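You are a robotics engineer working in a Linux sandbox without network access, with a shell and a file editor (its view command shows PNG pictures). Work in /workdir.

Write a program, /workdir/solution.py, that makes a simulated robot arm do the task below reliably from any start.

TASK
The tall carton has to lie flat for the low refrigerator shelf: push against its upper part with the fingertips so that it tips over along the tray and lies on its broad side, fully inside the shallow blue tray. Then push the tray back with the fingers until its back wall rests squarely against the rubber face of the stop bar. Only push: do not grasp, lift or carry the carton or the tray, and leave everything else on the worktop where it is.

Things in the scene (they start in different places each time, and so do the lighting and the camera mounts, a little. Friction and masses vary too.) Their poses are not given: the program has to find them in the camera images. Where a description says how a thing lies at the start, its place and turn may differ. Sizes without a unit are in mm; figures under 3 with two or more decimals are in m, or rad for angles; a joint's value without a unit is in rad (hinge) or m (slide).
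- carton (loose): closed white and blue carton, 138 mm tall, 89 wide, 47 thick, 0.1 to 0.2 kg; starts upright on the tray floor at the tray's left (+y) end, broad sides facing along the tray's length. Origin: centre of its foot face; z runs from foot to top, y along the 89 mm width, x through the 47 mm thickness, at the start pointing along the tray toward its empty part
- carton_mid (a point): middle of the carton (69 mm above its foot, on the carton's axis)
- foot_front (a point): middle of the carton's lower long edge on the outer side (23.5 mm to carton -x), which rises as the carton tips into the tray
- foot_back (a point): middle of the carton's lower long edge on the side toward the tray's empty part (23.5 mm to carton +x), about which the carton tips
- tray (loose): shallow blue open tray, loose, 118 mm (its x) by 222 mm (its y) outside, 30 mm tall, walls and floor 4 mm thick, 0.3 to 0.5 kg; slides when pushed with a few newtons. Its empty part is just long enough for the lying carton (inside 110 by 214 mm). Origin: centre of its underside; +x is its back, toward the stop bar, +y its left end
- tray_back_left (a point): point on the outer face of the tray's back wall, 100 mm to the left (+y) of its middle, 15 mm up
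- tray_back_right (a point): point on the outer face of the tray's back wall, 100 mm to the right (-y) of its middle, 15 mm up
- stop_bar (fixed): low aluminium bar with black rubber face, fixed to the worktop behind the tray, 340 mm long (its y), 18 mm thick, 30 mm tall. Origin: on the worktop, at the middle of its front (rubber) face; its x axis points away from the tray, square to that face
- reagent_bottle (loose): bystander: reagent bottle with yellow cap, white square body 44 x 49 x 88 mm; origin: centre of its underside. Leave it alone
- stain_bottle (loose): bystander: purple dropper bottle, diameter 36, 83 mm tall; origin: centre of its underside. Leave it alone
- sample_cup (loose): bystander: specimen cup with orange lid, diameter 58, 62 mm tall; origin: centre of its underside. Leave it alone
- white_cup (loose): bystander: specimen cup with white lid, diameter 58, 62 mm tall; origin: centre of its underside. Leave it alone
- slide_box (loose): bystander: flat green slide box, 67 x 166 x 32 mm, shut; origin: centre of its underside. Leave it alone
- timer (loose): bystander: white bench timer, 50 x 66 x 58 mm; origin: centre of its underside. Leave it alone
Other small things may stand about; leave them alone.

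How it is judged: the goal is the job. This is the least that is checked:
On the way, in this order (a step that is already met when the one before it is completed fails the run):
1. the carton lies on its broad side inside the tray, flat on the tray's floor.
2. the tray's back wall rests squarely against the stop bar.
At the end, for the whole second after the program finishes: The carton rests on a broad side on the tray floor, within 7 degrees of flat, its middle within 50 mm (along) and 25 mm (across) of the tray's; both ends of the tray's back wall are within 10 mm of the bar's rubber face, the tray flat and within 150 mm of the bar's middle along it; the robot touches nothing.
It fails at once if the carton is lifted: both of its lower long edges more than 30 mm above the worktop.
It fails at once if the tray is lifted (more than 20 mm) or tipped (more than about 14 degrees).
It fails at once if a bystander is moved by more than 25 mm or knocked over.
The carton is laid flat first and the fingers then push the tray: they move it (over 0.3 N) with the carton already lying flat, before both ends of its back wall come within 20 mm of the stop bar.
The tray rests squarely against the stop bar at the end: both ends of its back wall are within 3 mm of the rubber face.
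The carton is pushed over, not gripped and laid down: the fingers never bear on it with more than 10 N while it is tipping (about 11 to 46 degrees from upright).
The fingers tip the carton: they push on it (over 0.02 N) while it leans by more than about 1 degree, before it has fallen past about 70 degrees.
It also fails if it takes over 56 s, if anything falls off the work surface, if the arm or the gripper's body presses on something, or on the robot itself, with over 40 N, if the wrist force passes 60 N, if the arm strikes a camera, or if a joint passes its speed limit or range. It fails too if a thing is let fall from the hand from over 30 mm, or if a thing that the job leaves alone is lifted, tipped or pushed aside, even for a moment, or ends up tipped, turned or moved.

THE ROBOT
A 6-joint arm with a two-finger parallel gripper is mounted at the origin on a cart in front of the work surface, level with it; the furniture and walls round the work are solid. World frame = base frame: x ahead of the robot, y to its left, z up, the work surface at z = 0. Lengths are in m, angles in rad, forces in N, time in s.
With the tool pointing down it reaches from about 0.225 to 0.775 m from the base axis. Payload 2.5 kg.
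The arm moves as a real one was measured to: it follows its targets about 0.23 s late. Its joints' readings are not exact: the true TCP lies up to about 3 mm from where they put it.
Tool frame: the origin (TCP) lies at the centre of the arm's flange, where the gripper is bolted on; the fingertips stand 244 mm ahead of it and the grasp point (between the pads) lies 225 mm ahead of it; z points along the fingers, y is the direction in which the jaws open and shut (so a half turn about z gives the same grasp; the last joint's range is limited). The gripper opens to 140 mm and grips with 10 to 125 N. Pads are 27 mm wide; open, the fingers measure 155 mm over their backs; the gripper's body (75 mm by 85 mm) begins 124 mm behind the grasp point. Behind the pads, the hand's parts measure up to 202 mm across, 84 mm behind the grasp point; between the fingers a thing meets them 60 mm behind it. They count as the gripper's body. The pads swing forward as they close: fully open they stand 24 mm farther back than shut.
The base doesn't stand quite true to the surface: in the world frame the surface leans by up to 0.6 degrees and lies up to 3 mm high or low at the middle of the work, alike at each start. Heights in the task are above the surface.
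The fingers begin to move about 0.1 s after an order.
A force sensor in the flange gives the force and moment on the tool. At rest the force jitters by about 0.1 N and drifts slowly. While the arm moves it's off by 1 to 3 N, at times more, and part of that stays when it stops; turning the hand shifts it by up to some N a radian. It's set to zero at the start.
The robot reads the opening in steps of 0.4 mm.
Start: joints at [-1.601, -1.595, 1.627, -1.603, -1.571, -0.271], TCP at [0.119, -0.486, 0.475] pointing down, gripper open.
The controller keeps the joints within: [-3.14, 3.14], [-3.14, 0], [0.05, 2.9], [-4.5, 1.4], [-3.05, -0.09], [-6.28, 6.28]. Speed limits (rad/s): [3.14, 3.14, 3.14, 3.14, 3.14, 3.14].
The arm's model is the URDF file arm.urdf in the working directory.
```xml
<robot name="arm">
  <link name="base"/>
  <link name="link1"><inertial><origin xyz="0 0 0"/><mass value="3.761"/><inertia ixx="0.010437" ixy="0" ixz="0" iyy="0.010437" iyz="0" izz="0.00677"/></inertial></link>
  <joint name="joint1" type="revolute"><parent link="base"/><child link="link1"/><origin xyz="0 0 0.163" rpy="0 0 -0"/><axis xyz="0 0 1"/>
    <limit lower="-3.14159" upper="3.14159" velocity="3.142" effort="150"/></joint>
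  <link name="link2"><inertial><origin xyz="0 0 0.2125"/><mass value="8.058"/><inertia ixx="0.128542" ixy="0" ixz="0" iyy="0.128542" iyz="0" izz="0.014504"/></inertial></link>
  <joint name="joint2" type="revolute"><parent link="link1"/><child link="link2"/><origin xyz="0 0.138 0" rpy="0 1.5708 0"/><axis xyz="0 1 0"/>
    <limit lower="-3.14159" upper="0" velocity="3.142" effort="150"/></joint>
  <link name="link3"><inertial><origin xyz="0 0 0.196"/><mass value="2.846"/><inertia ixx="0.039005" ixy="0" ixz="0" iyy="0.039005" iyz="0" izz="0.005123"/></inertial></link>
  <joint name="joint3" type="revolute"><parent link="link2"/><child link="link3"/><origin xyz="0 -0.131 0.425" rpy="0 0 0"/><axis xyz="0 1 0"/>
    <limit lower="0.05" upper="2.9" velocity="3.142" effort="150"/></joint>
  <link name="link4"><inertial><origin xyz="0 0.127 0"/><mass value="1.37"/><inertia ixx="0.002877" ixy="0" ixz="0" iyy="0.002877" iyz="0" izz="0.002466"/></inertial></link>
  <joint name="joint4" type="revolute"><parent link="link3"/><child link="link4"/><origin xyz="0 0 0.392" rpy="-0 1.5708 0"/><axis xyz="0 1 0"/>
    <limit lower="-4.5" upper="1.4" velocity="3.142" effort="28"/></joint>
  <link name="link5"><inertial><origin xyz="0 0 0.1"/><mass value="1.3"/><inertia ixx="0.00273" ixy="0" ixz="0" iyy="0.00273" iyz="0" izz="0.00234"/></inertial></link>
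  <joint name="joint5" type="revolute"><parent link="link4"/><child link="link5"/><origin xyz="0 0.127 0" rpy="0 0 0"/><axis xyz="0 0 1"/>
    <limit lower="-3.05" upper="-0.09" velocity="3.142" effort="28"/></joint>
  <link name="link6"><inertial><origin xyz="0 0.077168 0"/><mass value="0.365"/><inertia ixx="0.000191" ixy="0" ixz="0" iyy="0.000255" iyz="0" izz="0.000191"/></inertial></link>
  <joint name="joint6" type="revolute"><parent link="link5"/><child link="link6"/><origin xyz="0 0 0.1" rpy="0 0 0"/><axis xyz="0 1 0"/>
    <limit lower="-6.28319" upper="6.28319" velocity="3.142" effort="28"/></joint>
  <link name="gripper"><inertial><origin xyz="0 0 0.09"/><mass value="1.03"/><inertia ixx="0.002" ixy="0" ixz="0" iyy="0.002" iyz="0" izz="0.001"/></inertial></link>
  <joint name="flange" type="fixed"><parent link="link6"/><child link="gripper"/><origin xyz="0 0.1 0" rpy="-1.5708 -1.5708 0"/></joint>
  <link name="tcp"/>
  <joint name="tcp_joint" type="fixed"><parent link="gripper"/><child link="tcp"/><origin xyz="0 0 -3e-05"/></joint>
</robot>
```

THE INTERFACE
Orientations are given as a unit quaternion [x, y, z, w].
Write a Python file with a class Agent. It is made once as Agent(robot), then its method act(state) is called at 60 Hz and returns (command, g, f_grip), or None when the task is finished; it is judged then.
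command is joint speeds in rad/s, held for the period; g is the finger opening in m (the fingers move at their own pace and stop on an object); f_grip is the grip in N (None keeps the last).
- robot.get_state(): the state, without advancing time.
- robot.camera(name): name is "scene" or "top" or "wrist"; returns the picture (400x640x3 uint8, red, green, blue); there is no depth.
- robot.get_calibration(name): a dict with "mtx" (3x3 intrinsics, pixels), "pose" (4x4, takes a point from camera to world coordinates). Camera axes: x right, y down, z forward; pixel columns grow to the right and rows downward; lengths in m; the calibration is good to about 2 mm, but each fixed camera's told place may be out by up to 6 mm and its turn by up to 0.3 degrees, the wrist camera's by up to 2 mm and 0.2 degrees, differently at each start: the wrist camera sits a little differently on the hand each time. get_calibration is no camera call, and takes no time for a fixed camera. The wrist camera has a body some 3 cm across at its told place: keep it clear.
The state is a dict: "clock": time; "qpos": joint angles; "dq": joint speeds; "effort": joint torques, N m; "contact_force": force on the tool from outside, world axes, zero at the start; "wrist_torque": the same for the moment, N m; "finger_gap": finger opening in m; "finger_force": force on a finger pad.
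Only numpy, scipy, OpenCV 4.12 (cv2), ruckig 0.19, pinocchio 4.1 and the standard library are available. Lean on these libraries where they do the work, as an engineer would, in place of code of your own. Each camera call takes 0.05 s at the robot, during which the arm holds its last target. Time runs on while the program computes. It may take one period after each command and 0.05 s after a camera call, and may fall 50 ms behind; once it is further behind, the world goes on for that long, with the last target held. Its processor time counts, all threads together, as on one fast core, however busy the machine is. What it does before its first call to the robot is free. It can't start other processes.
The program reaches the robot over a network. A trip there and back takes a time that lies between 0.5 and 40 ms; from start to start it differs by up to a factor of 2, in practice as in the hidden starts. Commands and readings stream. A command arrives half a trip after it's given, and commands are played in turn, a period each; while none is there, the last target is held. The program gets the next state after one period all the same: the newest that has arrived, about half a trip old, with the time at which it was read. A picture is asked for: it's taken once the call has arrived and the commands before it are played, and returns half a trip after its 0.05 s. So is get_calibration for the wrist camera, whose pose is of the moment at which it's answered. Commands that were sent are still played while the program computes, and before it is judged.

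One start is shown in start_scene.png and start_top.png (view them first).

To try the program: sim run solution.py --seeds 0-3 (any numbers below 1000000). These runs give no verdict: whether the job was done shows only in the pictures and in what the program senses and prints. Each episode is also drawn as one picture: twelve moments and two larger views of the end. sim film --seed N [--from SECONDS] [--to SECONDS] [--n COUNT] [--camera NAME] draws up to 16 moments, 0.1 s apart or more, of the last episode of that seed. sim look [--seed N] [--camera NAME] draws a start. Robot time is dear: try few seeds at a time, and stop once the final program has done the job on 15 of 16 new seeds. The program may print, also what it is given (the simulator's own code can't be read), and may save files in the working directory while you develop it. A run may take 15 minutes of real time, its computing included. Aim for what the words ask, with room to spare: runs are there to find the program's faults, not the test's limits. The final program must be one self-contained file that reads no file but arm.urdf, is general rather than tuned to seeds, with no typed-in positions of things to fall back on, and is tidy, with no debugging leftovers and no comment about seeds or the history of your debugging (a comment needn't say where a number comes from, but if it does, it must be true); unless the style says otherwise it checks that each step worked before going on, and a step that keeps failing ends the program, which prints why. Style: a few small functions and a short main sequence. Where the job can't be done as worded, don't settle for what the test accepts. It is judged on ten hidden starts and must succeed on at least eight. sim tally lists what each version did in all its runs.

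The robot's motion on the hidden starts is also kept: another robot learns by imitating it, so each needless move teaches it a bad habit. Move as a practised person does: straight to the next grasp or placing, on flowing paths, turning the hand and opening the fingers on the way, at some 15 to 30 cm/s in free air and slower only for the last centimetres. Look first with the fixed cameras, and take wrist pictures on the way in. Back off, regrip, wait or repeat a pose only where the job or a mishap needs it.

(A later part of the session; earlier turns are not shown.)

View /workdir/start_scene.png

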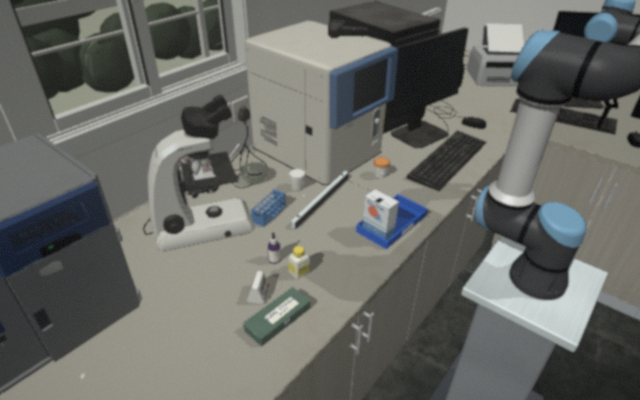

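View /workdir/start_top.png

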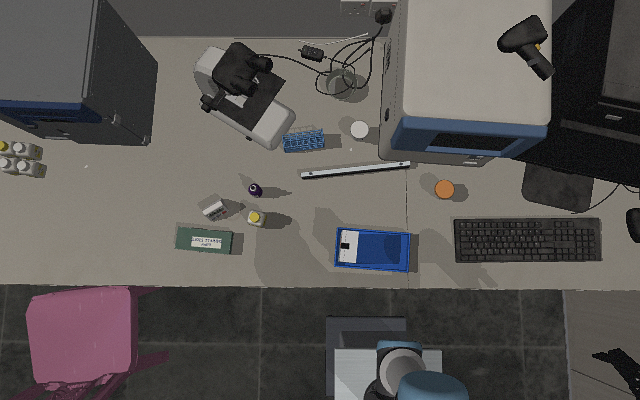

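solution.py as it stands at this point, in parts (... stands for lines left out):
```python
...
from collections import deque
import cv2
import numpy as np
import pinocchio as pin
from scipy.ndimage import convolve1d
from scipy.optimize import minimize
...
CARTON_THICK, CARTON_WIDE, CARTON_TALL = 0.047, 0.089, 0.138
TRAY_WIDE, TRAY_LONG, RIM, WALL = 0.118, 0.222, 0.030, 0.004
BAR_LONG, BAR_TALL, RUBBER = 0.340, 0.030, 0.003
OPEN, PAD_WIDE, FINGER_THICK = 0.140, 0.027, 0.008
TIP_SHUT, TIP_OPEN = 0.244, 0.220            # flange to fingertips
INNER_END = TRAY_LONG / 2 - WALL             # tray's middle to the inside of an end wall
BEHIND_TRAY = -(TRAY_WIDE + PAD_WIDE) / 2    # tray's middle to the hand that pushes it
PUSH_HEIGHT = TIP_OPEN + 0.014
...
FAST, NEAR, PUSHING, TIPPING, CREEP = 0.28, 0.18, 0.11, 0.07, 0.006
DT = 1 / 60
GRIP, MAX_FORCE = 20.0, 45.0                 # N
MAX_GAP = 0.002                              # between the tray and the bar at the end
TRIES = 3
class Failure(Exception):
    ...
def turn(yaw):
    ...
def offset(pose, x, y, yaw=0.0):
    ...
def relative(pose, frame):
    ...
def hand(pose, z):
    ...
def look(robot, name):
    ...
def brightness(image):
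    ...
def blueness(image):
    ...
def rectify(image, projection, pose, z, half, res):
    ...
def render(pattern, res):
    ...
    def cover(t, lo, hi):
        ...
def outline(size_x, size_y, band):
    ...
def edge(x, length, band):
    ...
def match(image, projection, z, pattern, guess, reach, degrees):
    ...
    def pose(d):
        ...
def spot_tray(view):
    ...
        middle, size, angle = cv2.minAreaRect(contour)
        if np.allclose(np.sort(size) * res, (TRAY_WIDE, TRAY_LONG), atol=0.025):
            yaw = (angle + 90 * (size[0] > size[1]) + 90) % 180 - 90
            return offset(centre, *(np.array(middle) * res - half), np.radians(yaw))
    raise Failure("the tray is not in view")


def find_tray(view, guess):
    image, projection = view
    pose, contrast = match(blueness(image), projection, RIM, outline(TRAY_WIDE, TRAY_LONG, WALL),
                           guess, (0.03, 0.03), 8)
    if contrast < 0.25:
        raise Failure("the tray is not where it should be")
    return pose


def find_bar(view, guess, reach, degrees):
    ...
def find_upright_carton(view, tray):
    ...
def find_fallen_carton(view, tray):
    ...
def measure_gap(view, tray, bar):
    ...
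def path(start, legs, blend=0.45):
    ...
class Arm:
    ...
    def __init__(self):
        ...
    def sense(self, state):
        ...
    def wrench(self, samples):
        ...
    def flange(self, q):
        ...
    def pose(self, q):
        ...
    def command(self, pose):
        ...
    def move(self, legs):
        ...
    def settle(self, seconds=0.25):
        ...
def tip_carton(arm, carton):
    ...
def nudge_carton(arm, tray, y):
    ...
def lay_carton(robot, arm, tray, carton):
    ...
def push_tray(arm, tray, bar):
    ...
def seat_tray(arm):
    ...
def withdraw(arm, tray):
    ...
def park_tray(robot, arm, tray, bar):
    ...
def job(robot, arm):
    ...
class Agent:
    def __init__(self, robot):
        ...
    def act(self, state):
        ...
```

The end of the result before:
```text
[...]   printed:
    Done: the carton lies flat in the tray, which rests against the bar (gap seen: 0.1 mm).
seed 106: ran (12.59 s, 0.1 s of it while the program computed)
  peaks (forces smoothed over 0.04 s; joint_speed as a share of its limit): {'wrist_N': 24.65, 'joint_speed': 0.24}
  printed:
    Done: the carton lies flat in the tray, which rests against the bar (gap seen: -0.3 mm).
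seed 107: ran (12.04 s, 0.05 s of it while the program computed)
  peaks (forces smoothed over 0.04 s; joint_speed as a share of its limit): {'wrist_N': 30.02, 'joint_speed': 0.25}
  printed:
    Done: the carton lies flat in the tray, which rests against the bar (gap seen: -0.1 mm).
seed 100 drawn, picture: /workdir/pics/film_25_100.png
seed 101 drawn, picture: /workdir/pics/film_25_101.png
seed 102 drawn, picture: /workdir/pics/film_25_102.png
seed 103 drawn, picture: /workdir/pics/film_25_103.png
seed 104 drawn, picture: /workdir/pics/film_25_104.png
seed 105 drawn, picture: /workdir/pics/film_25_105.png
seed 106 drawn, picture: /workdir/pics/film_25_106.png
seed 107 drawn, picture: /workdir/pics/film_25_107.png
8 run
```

```bash
cd /workdir; sim run solution.py --seeds 108-115 | grep -v drawn; python - <<'E'
import cv2,glob,numpy as np
for name,rng in (('e1',range(100,108)),('e2',range(108,116))):
    t=[]
    for s in rng:
        im=cv2.imread(glob.glob(f'pics/film_*_{s}.png')[0]); c=np.hstack([im[675:975,:600],im[775:1075,700:1100]]).copy()
        cv2.putText(c,str(s),(5,290),0,.8,(0,255,255),2); t.append(c)
    cv2.imwrite(name+'.png',np.vstack([np.hstack(t[i:i+2]) for i in range(0,8,2)]))
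E
sim film --seed 100 --from 3.0 --to 7.8 --n 16 --camera scene
```

View /workdir/e1.png

View /workdir/e2.png

```text
seed 108: ran (12.37 s, 0.05 s of it while the program computed)
  peaks (forces smoothed over 0.04 s; joint_speed as a share of its limit): {'wrist_N': 26.72, 'joint_speed': 0.22}
  printed:
    Done: the carton lies flat in the tray, which rests against the bar (gap seen: 0.5 mm).
seed 109: ran (11.43 s)
  peaks (forces smoothed over 0.04 s; joint_speed as a share of its limit): {'wrist_N': 29.23, 'joint_speed': 0.27}
  printed:
    Done: the carton lies flat in the tray, which rests against the bar (gap seen: 0.8 mm).
seed 110: ran (12.08 s, 0.1 s of it while the program computed)
  peaks (forces smoothed over 0.04 s; joint_speed as a share of its limit): {'wrist_N': 28.87, 'joint_speed': 0.24}
  printed:
    Done: the carton lies flat in the tray, which rests against the bar (gap seen: 0.0 mm).
seed 111: ran (12.46 s, 0.05 s of it while the program computed)
  peaks (forces smoothed over 0.04 s; joint_speed as a share of its limit): {'wrist_N': 29.36, 'joint_speed': 0.24}
  printed:
    Done: the carton lies flat in the tray, which rests against the bar (gap seen: -0.3 mm).
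seed 112: ran (11.69 s, 0.06 s of it while the program computed)
  peaks (forces smoothed over 0.04 s; joint_speed as a share of its limit): {'wrist_N': 28.67, 'joint_speed': 0.25}
  printed:
    Done: the carton lies flat in the tray, which rests against the bar (gap seen: -0.3 mm).
seed 113: ran (12.27 s, 0.05 s of it while the program computed)
  peaks (forces smoothed over 0.04 s; joint_speed as a share of its limit): {'wrist_N': 28.76, 'joint_speed': 0.25}
  printed:
    Done: the carton lies flat in the tray, which rests against the bar (gap seen: 0.1 mm).
seed 114: ran (12.52 s)
  peaks (forces smoothed over 0.04 s; joint_speed as a share of its limit): {'wrist_N': 25.94, 'joint_speed': 0.24}
  printed:
    Done: the carton lies flat in the tray, which rests against the bar (gap seen: 0.2 mm).
seed 115: ran (11.54 s)
  peaks (forces smoothed over 0.04 s; joint_speed as a share of its limit): {'wrist_N': 30.41, 'joint_speed': 0.25}
  printed:
    Done: the carton lies flat in the tray, which rests against the bar (gap seen: -0.1 mm).
8 run
picture: /workdir/pics/part_1_100.png
```

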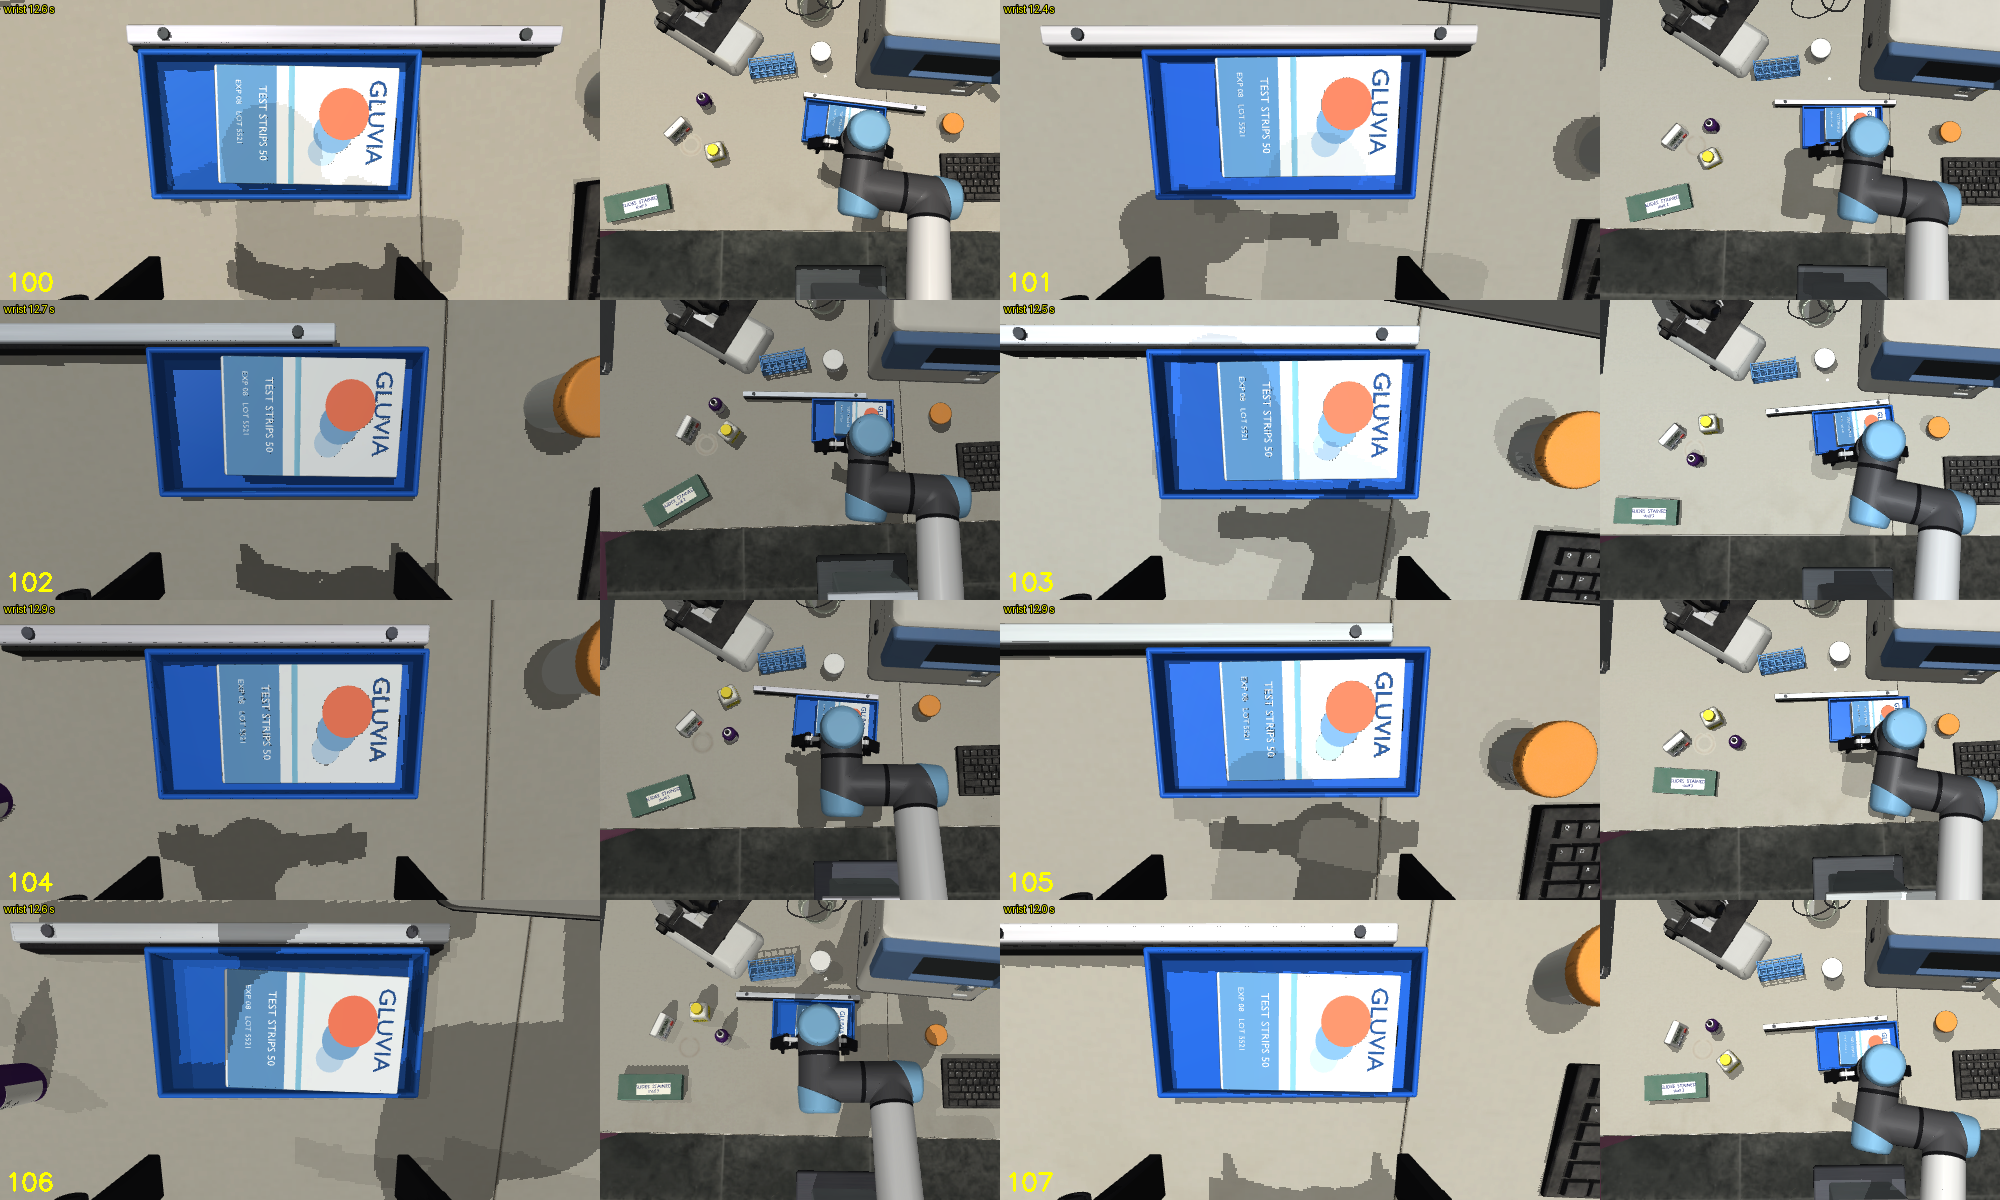

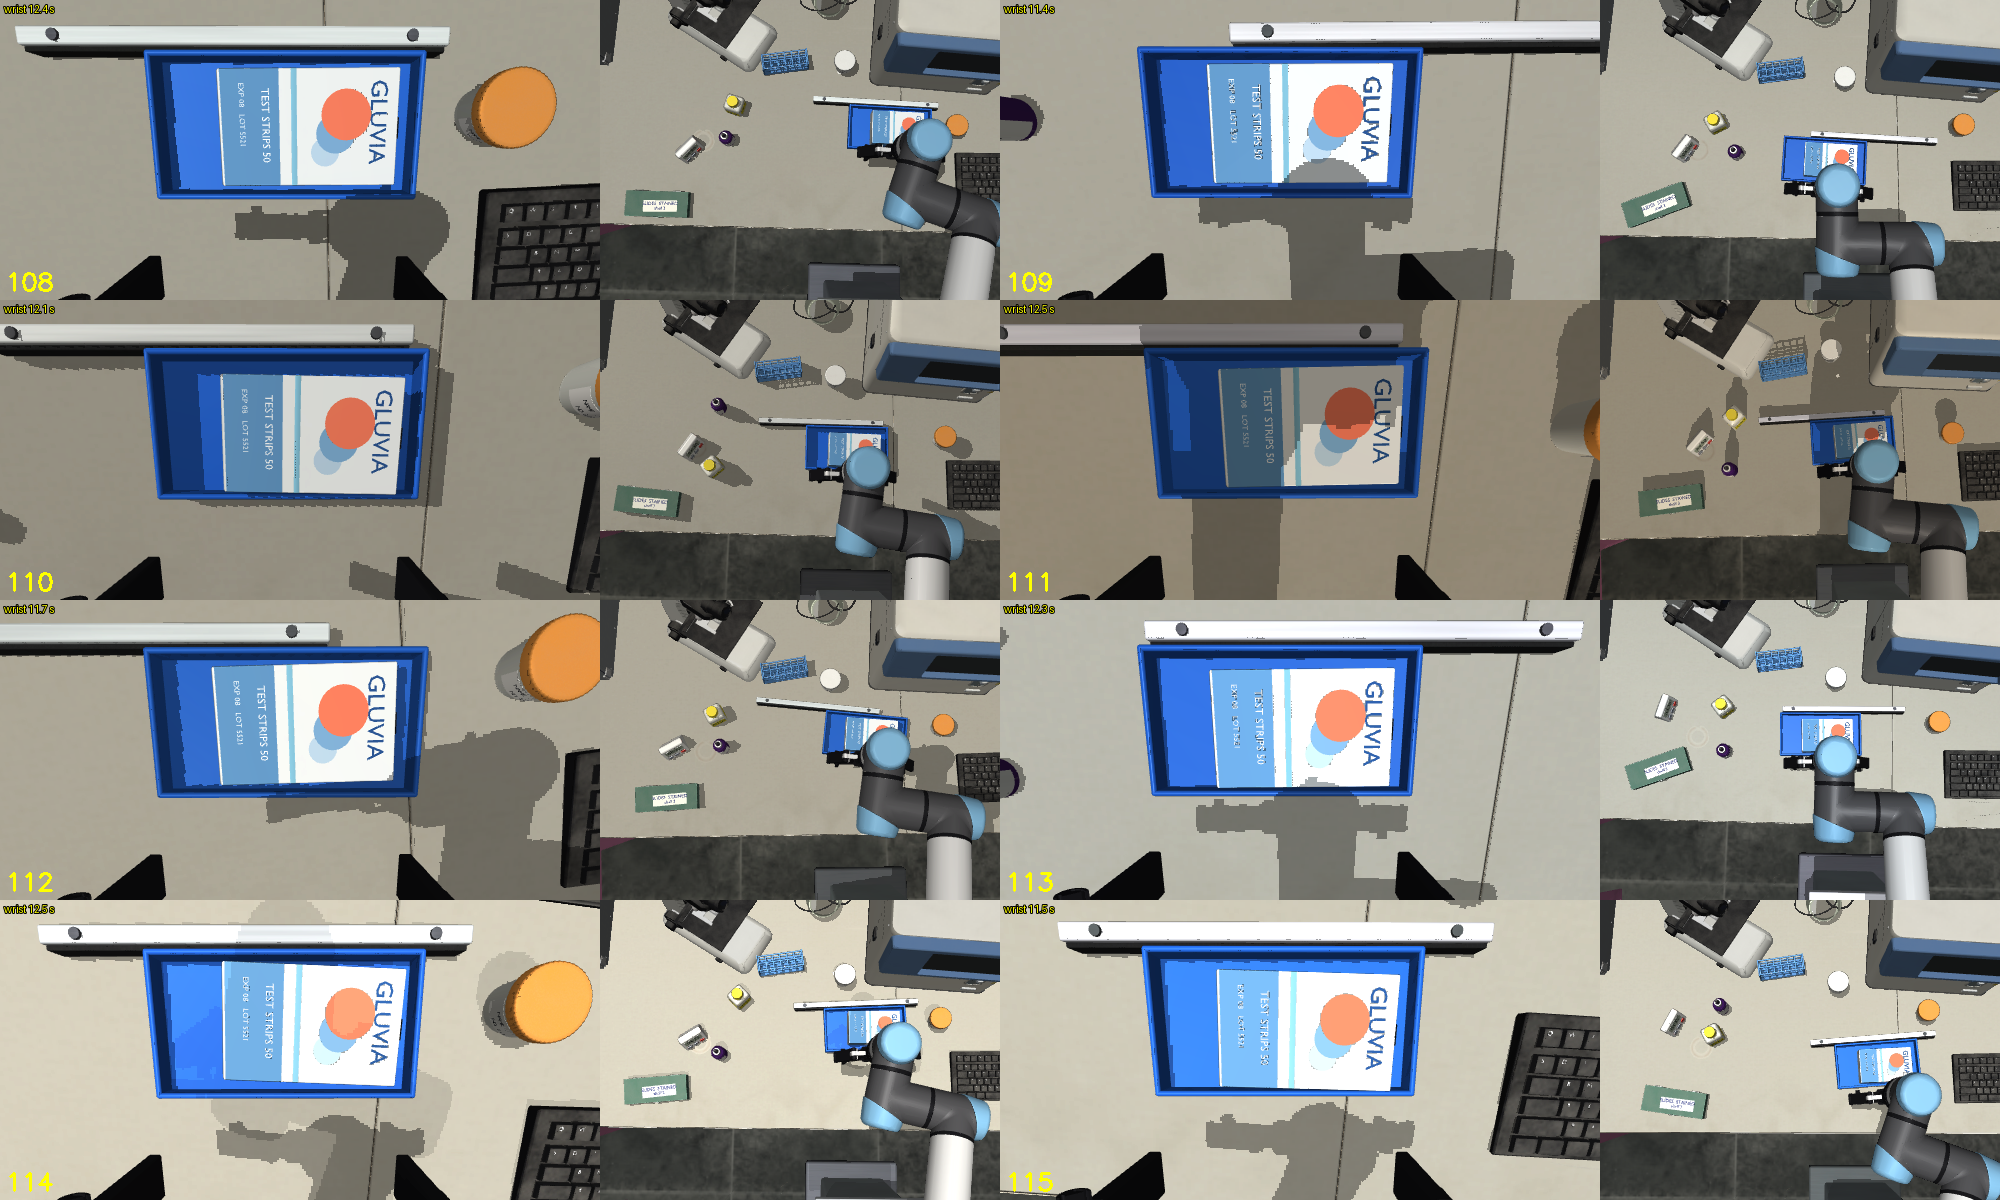

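```bash
cd /workdir; time sim look --seed 102 --camera top; for s in 109 112 105 107 111 110 103 $(seq 200 251); do echo $s; done | xargs -P4 -I{} sim look --seed {} --camera top | tail -3; python -c "
import cv2,glob;f=sorted(glob.glob('pics/*top*'));print(len(f),f[:3],cv2.imread(f[0]).shape)"
```

```text
picture: /workdir/pics/look_1.png
picture: /workdir/pics/look_57.png
picture: /workdir/pics/look_59.png
picture: /workdir/pics/look_60.png

real	0m2.987s
user	0m0.049s
sys	0m0.012s
Traceback (most recent call last):
  File "<string>", line 2, in <module>
    import cv2,glob;f=sorted(glob.glob('pics/*top*'));print(len(f),f[:3],cv2.imread(f[0]).shape)
                                                                                    ~^^^
IndexError: list index out of range
```

```bash
cd /workdir; cat > dist.py <<'E'
import pickle,cv2,glob,numpy as np,solution as S
np.set_printoptions(precision=3,suppress=True,linewidth=150)
c=pickle.load(open('data/p1.pkl','rb'))['top'][1];P=c['mtx']@np.linalg.inv(c['pose'])[:3]
R=[]
for i in range(1,61):
    im=cv2.imread(f'pics/look_{i}.png')[...,::-1]
    v=(np.float32(im),P)
    try:
        t=S.find_tray(v,S.spot_tray(v));k=S.find_upright_carton(v,t)
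        b,sc=S.match(S.brightness(v[0]),P,.03,S.edge(.003,.34,.005),np.r_[t[:2]+(.2,0),0],(.16,.25),20)
        r=S.relative(t,b);R.append((abs(r[1]),i,t,b,r,sc,S.relative(k,t)))
    except S.Failure as e: print(i,im.shape,e)
R.sort(key=lambda x:-x[0])
for _,i,t,b,r,sc,k in R: print(i,t,b,'gap %.0f side %.0f yaw %.0f'%(-r[0]*1e3-59,r[1]*1e3,np.degrees(r[2])),round(float(sc),2),k[:2])
ims=[cv2.resize(cv2.imread(f'pics/look_{x[1]}.png')[110:300,190:510],None,fx=1.5,fy=1.5) for x in R[:20]]
cv2.imwrite('m.png',np.vstack([np.hstack(ims[i:i+4]) for i in range(0,20,4)]))
E
python dist.py
```

View /workdir/m.png

```text
19 [0.469 0.259 0.147] [ 0.608 -0.011  0.019] gap 74 side 273 yaw 7 0.4 [-0.003  0.071]
12 [ 0.435  0.264 -0.073] [ 0.617 -0.003 -0.084] gap 144 side 250 yaw 1 0.43 [0.005 0.078]
14 [ 0.515 -0.019 -0.408] [ 0.674  0.161 -0.075] gap 86 side -191 yaw -19 0.47 [0.004 0.08 ]
54 [ 0.465 -0.008 -0.546] [ 0.677  0.166 -0.079] gap 138 side -190 yaw -27 0.39 [0.    0.076]
1 [ 0.433  0.012 -0.147] [ 0.676  0.187 -0.03 ] gap 179 side -182 yaw -7 0.44 [0.005 0.076]
10 [0.506 0.191 0.071] [ 0.615  0.006 -0.025] gap 55 side 182 yaw 6 0.43 [0.011 0.072]
27 [ 0.449  0.158 -0.038] [ 0.649 -0.008  0.034] gap 136 side 173 yaw -4 0.48 [0.005 0.075]
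35 [ 0.536  0.027 -0.145] [0.659 0.185 0.058] gap 73 side -151 yaw -12 0.41 [0.005 0.077]
36 [0.526 0.014 0.147] [ 0.637  0.158 -0.026] gap 48 side -147 yaw 10 0.38 [-0.002  0.071]
41 [ 0.485 -0.012 -0.361] [ 0.653  0.12  -0.083] gap 97 side -145 yaw -16 0.48 [0.004 0.075]
2 [0.462 0.154 0.028] [ 0.556  0.003 -0.071] gap 45 side 144 yaw 6 0.54 [0.004 0.075]
4 [ 0.54   0.024 -0.108] [ 0.645  0.152 -0.113] gap 31 side -139 yaw 0 0.44 [0.003 0.079]
18 [ 0.473  0.051 -0.111] [ 0.61   0.166 -0.119] gap 64 side -130 yaw 0 0.39 [0.   0.08]
5 [ 0.464 -0.032 -0.266] [0.675 0.101 0.017] gap 154 side -129 yaw -16 0.53 [0.004 0.074]
34 [ 0.418  0.113 -0.168] [ 0.592 -0.022 -0.077] gap 125 side 120 yaw -5 0.48 [0.003 0.079]
17 [0.562 0.222 0.362] [ 0.689  0.1   -0.015] gap 70 side 120 yaw 22 0.53 [-0.006  0.072]
37 [0.537 0.167 0.126] [ 0.668  0.037 -0.083] gap 82 side 119 yaw 12 0.47 [-0.003  0.078]
29 [0.437 0.23  0.379] [0.567 0.128 0.107] gap 60 side 115 yaw 16 0.49 [0.005 0.071]
26 [0.506 0.195 0.273] [0.639 0.084 0.027] gap 71 side 114 yaw 14 0.52 [0.004 0.07 ]
47 [ 0.418  0.167 -0.141] [0.609 0.055 0.004] gap 132 side 113 yaw -8 0.41 [0.006 0.073]
33 [0.45  0.152 0.522] [ 0.593  0.03  -0.098] gap 95 side 108 yaw 35 0.47 [0.003 0.073]
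53 [0.465 0.127 0.172] [0.637 0.021 0.006] gap 112 side 107 yaw 9 0.54 [0.004 0.075]
3 [0.481 0.027 0.134] [0.598 0.134 0.063] gap 64 side -100 yaw 4 0.46 [-0.     0.079]
20 [ 0.408  0.138 -0.013] [0.612 0.243 0.029] gap 148 side -100 yaw -2 0.48 [0.005 0.074]
38 [ 0.399  0.151 -0.102] [ 0.559  0.045 -0.04 ] gap 105 side 99 yaw -4 0.5 [0.003 0.077]
9 [ 0.469  0.022 -0.001] [ 0.619  0.102 -0.116] gap 81 side -98 yaw 7 0.44 [-0.003  0.073]
30 [ 0.468  0.12  -0.225] [0.613 0.222 0.053] gap 91 side -94 yaw -16 0.39 [-0.003  0.074]
48 [ 0.474  0.089 -0.367] [ 0.642  0.173 -0.056] gap 104 side -94 yaw -18 0.49 [0.01  0.077]
44 [ 0.549  0.176 -0.164] [ 0.639  0.071 -0.134] gap 44 side 92 yaw -2 0.38 [0.005 0.075]
6 [0.508 0.049 0.099] [0.614 0.144 0.05 ] gap 52 side -90 yaw 3 0.42 [-0.002  0.074]
51 [0.566 0.17  0.028] [ 0.659  0.074 -0.077] gap 41 side 89 yaw 6 0.56 [0.005 0.077]
42 [0.515 0.16  0.108] [ 0.665  0.073 -0.005] gap 91 side 86 yaw 6 0.41 [-0.001  0.075]
8 [ 0.513  0.03  -0.214] [0.642 0.125 0.072] gap 77 side -86 yaw -16 0.51 [0.007 0.075]
49 [0.581 0.128 0.15 ] [ 0.687  0.043 -0.004] gap 47 side 85 yaw 9 0.52 [0.008 0.074]
7 [ 0.5    0.071 -0.105] [ 0.6    0.146 -0.039] gap 38 side -78 yaw -4 0.44 [-0.002  0.075]
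21 [0.55  0.109 0.048] [0.645 0.036 0.05 ] gap 32 side 78 yaw -0 0.35 [-0.002  0.077]
24 [0.55  0.166 0.199] [0.685 0.099 0.055] gap 73 side 74 yaw 8 0.58 [0.006 0.073]
46 [0.469 0.064 0.054] [ 0.628 -0.002  0.042] gap 97 side 73 yaw 1 0.5 [0.002 0.074]
55 [ 0.52   0.052 -0.002] [0.632 0.128 0.035] gap 56 side -72 yaw -2 0.54 [-0.002  0.074]
58 [ 0.565  0.208 -0.11 ] [ 0.649  0.132 -0.112] gap 34 side 66 yaw 0 0.44 [-0.001  0.077]
39 [0.521 0.191 0.326] [0.651 0.14  0.113] gap 64 side 64 yaw 12 0.45 [-0.002  0.076]
56 [0.472 0.111 0.28 ] [ 0.653  0.174 -0.006] gap 121 side -64 yaw 16 0.49 [-0.003  0.072]
16 [0.456 0.041 0.083] [0.577 0.106 0.02 ] gap 63 side -63 yaw 4 0.5 [0.006 0.08 ]
31 [0.411 0.069 0.189] [0.542 0.021 0.083] gap 68 side 59 yaw 6 0.4 [0.005 0.074]
40 [ 0.534  0.08  -0.046] [ 0.637  0.135 -0.014] gap 43 side -57 yaw -2 0.45 [0.01  0.073]
32 [0.488 0.121 0.211] [ 0.627  0.171 -0.044] gap 77 side -56 yaw 15 0.49 [0.001 0.077]
23 [ 0.458  0.063 -0.497] [0.626 0.029 0.104] gap 105 side 52 yaw -34 0.42 [0.004 0.081]
15 [0.509 0.142 0.481] [ 0.651  0.186 -0.053] gap 81 side -51 yaw 31 0.43 [0.002 0.073]
43 [ 0.479  0.058 -0.021] [ 0.589  0.104 -0.041] gap 49 side -51 yaw 1 0.41 [-0.001  0.078]
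45 [0.424 0.147 0.384] [0.566 0.115 0.069] gap 80 side 42 yaw 18 0.51 [-0.001  0.075]
57 [0.464 0.043 0.052] [0.625 0.013 0.06 ] gap 100 side 39 yaw -0 0.38 [0.002 0.074]
52 [0.499 0.176 0.479] [0.63  0.225 0.07 ] gap 76 side -39 yaw 23 0.45 [0.003 0.073]
11 [0.494 0.146 0.04 ] [0.589 0.185 0.028] gap 37 side -36 yaw 1 0.55 [-0.003  0.075]
13 [0.433 0.179 0.236] [ 0.602  0.2   -0.078] gap 108 side -34 yaw 18 0.49 [0.009 0.075]
22 [ 0.536  0.204 -0.318] [ 0.659  0.171 -0.038] gap 66 side 28 yaw -16 0.39 [-0.002  0.072]
28 [ 0.532  0.161 -0.179] [0.653 0.201 0.105] gap 66 side -27 yaw -16 0.32 [0.003 0.07 ]
59 [ 0.46   0.173 -0.188] [ 0.666  0.138 -0.062] gap 149 side 22 yaw -7 0.46 [0.003 0.072]
60 [0.52  0.1   0.008] [ 0.634  0.116 -0.045] gap 54 side -21 yaw 3 0.48 [0.003 0.076]
25 [ 0.544  0.155 -0.149] [ 0.648  0.154 -0.008] gap 44 side 0 yaw -8 0.48 [-0.006  0.074]
50 [0.406 0.104 0.088] [ 0.632  0.097 -0.031] gap 167 side 0 yaw 7 0.43 [0.003 0.071]
```

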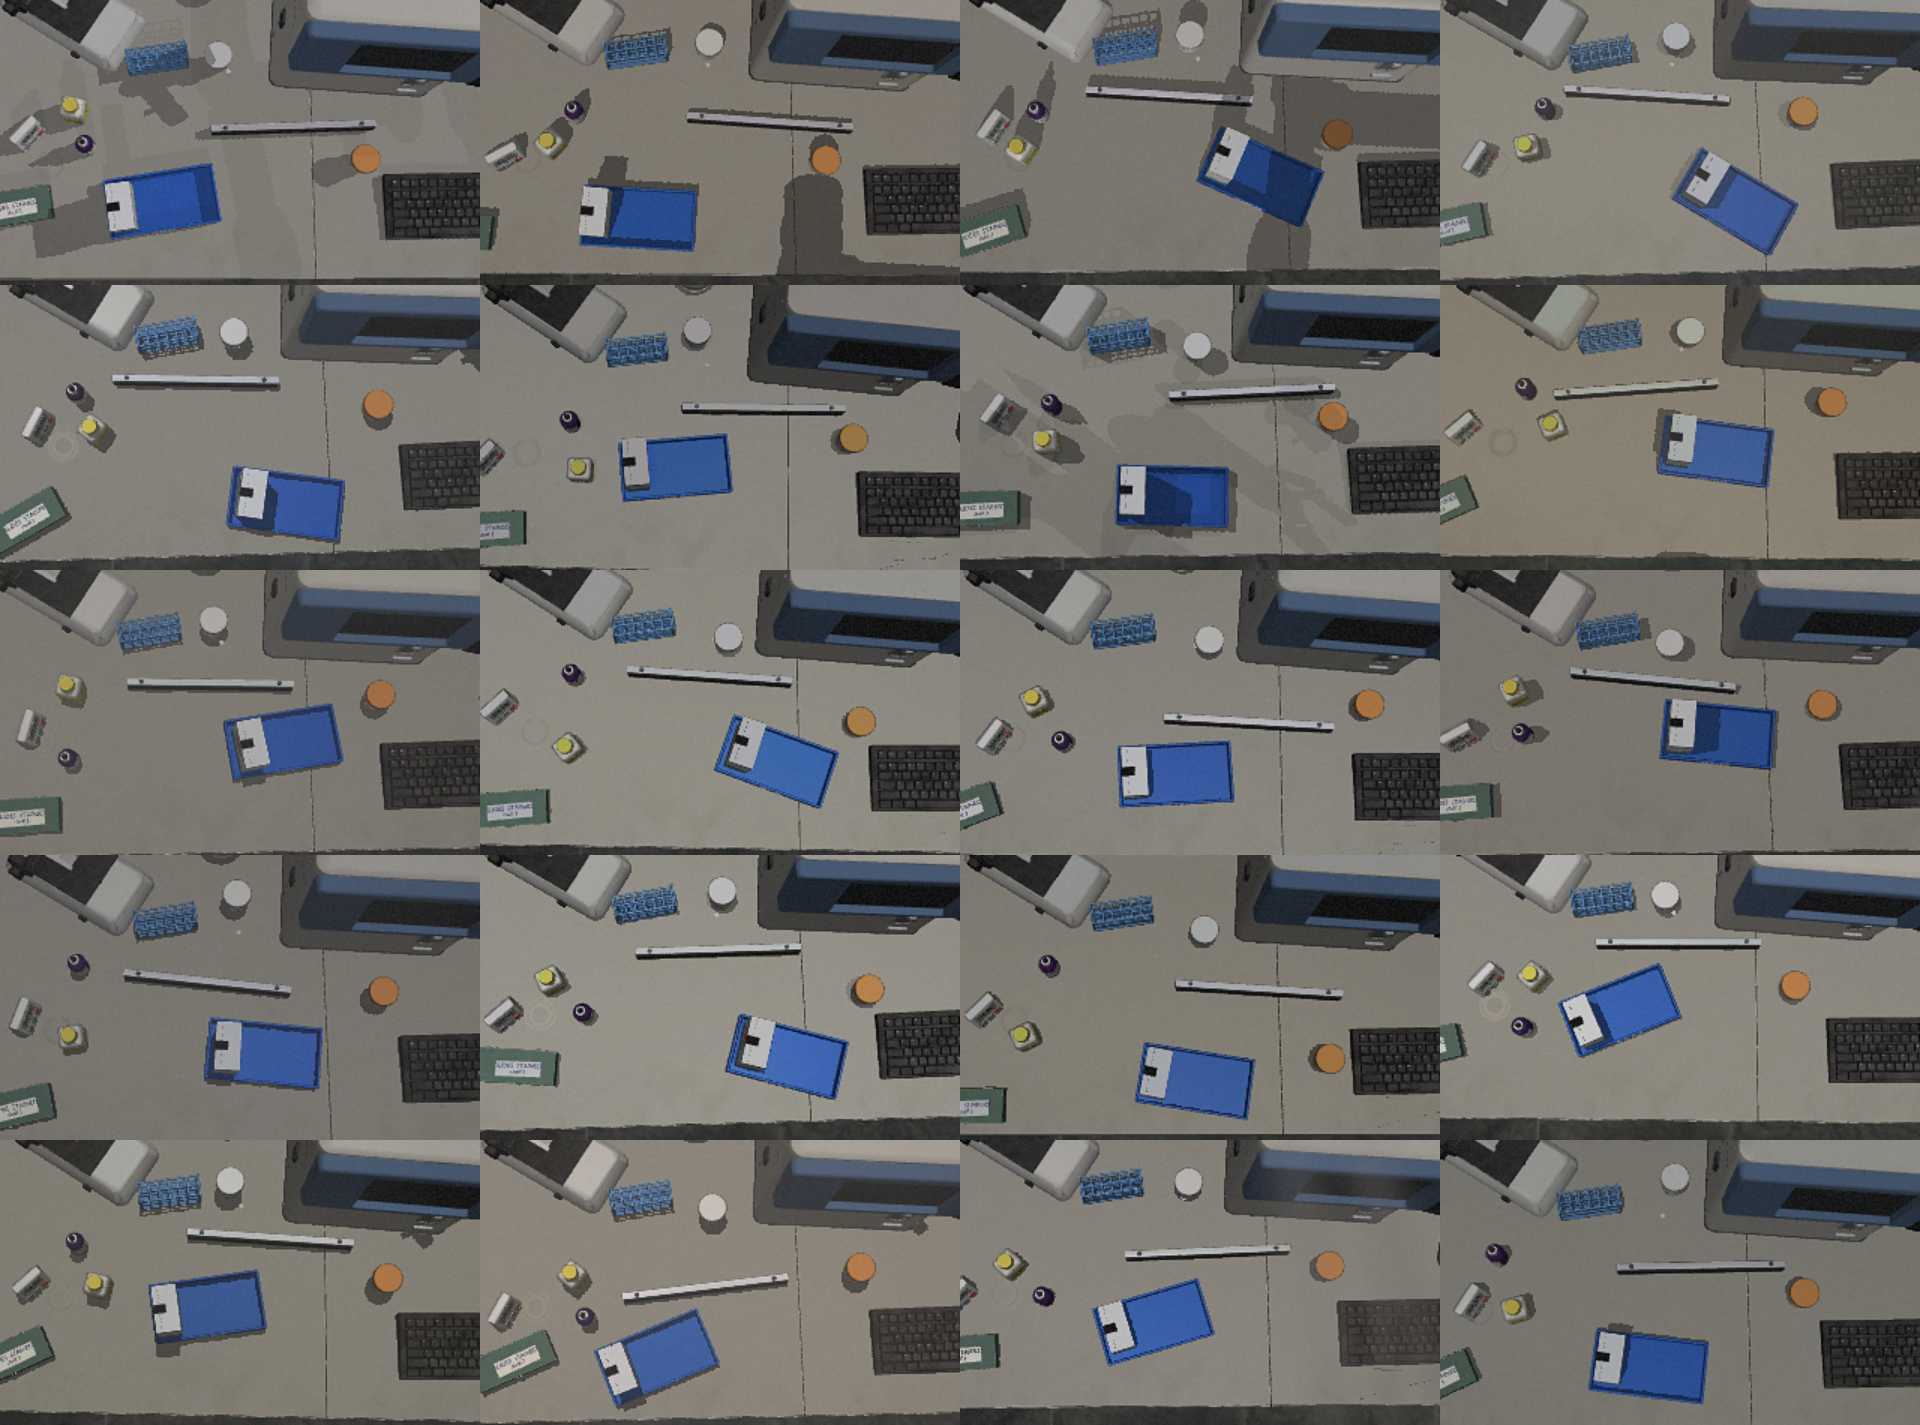

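```bash
cd /workdir; mkdir -p looks; for s in $(seq 300 499) 102 109 112; do p=$(sim look --seed $s --camera top | awk '{print $2}'); mv $p looks/$s.png; done; ls looks | wc -l
cp dev.py dev0.py; python - <<'E'
s=open('dev.py').read()
def cut(a,b,new):
    global s
    i=s.index(a);j=s.index(b,i) if b else len(s)
    s=s[:i]+new+s[j:]
cut('def find_tray','def find_tray','''def spot_bar(view, tray):
    """Rough pose of the bar: a thin dark line beside a thin light one, somewhere behind the tray."""
    image, projection = view
    light, wider_than_bar = brightness(image), np.ones((9, 9), np.uint8)
    lines = (cv2.morphologyEx(light, cv2.MORPH_TOPHAT, wider_than_bar)
             - cv2.morphologyEx(light, cv2.MORPH_BLACKHAT, wider_than_bar))
    pose, contrast = match(lines, projection, BAR_TALL, edge(RUBBER, BAR_LONG, 0.005),
                           np.r_[tray[:2] + (0.2, 0), 0], (0.15, 0.36), 16)
    return pose


''')
open('dev.py','w').write(s)
E
cat > dist.py <<'E'
import pickle,cv2,glob,numpy as np,dev as S,io,contextlib,time
np.set_printoptions(precision=3,suppress=True,linewidth=150)
c=pickle.load(open('data/p1.pkl','rb'))['top'][1];P=c['mtx']@np.linalg.inv(c['pose'])[:3]
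def back(u,z):
    H=np.c_[P[:,0],P[:,1],P[:,2]*z+P[:,3]];w=np.linalg.solve(H,[*u,1]);return w[:2]/w[2]
R=[]
for f in sorted(glob.glob('looks/*.png'))+[f'pics/look_{i}.png' for i in range(1,61)]:
    im=np.ascontiguousarray(cv2.imread(f)[...,::-1]);v=(np.float32(im),P)
    try:
      with contextlib.redirect_stdout(io.StringIO()):
        t=S.find_tray(v,S.spot_tray(v));k=S.find_upright_carton(v,t);b=S.find_bar(v,S.spot_bar(v,t),(.006,.03),2)
    except S.Failure as e: print(f,e);continue
    l=S.brightness(v[0]);K=np.ones((9,9),np.uint8);L=cv2.morphologyEx(l,cv2.MORPH_TOPHAT,K)-cv2.morphologyEx(l,cv2.MORPH_BLACKHAT,K)
    a=(P,.03,S.edge(.003,.34,.005),np.r_[t[:2]+(.2,0),0],(.15,.36),16)
    s1=S.match(L,*a)[1]
    pts=[P@np.r_[S.offset(b,0,y)[:2],.03,1] for y in(-.18,.18)];cv2.line(L,*[tuple(np.int32(p[:2]/p[2])) for p in pts],0,14)
    s2=S.match(L,*a)[1]
    hsv=cv2.cvtColor(cv2.GaussianBlur(im,(3,3),0),cv2.COLOR_RGB2HSV);ob={}
    for n,lo,hi,z,r,roi in(('cup',(5,110,60),(24,255,255),.062,.029,(380,520)),('yel',(22,110,60),(38,255,255),.088,.033,(150,330)),('pur',(122,90,10),(150,255,255),.05,.018,(150,330))):
        m=cv2.inRange(hsv,lo,hi);m[:110]=0;m[285:]=0;m[:,:roi[0]]=0;m[:,roi[1]:]=0
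        N,_,st,ce=cv2.connectedComponentsWithStats(cv2.dilate(m,np.ones((3,3))))
        if N>1: ob[n]=(back(ce[1+st[1:,4].argmax()],z),r)
    R.append(dict(f=f,t=t,b=b,k=S.relative(k,t),s1=s1,s2=s2,ob=ob))
pickle.dump(R,open('data/dist.pkl','wb'))
A=np.array([[*r['t'],*r['b'],*S.relative(r['t'],r['b']),*r['k'][:2],r['s1'],r['s2'],r['s1']/r['s2'],len(r['ob'])] for r in R])
print(len(R));print(np.percentile(A,[0,2,50,98,100],axis=0))
E
python dist.py
```

```text
203
263
[[ 0.393 -0.067 -0.631  0.536 -0.035 -0.146 -0.244 -0.268 -0.686 -0.007  0.068  0.352  0.063  2.288  2.   ]
 [ 0.402 -0.04  -0.538  0.552 -0.02  -0.128 -0.234 -0.192 -0.467 -0.005  0.07   0.397  0.087  2.886  2.   ]
 [ 0.484  0.117 -0.013  0.637  0.125 -0.014 -0.138 -0.022  0.005  0.003  0.075  0.568  0.137  4.17   3.   ]
 [ 0.564  0.254  0.552  0.685  0.229  0.116 -0.093  0.22   0.571  0.01   0.081  0.727  0.185  6.93   3.   ]
 [ 0.581  0.278  0.671  0.696  0.243  0.13  -0.083  0.273  0.715  0.011  0.084  0.753  0.271  7.831  3.   ]]
```

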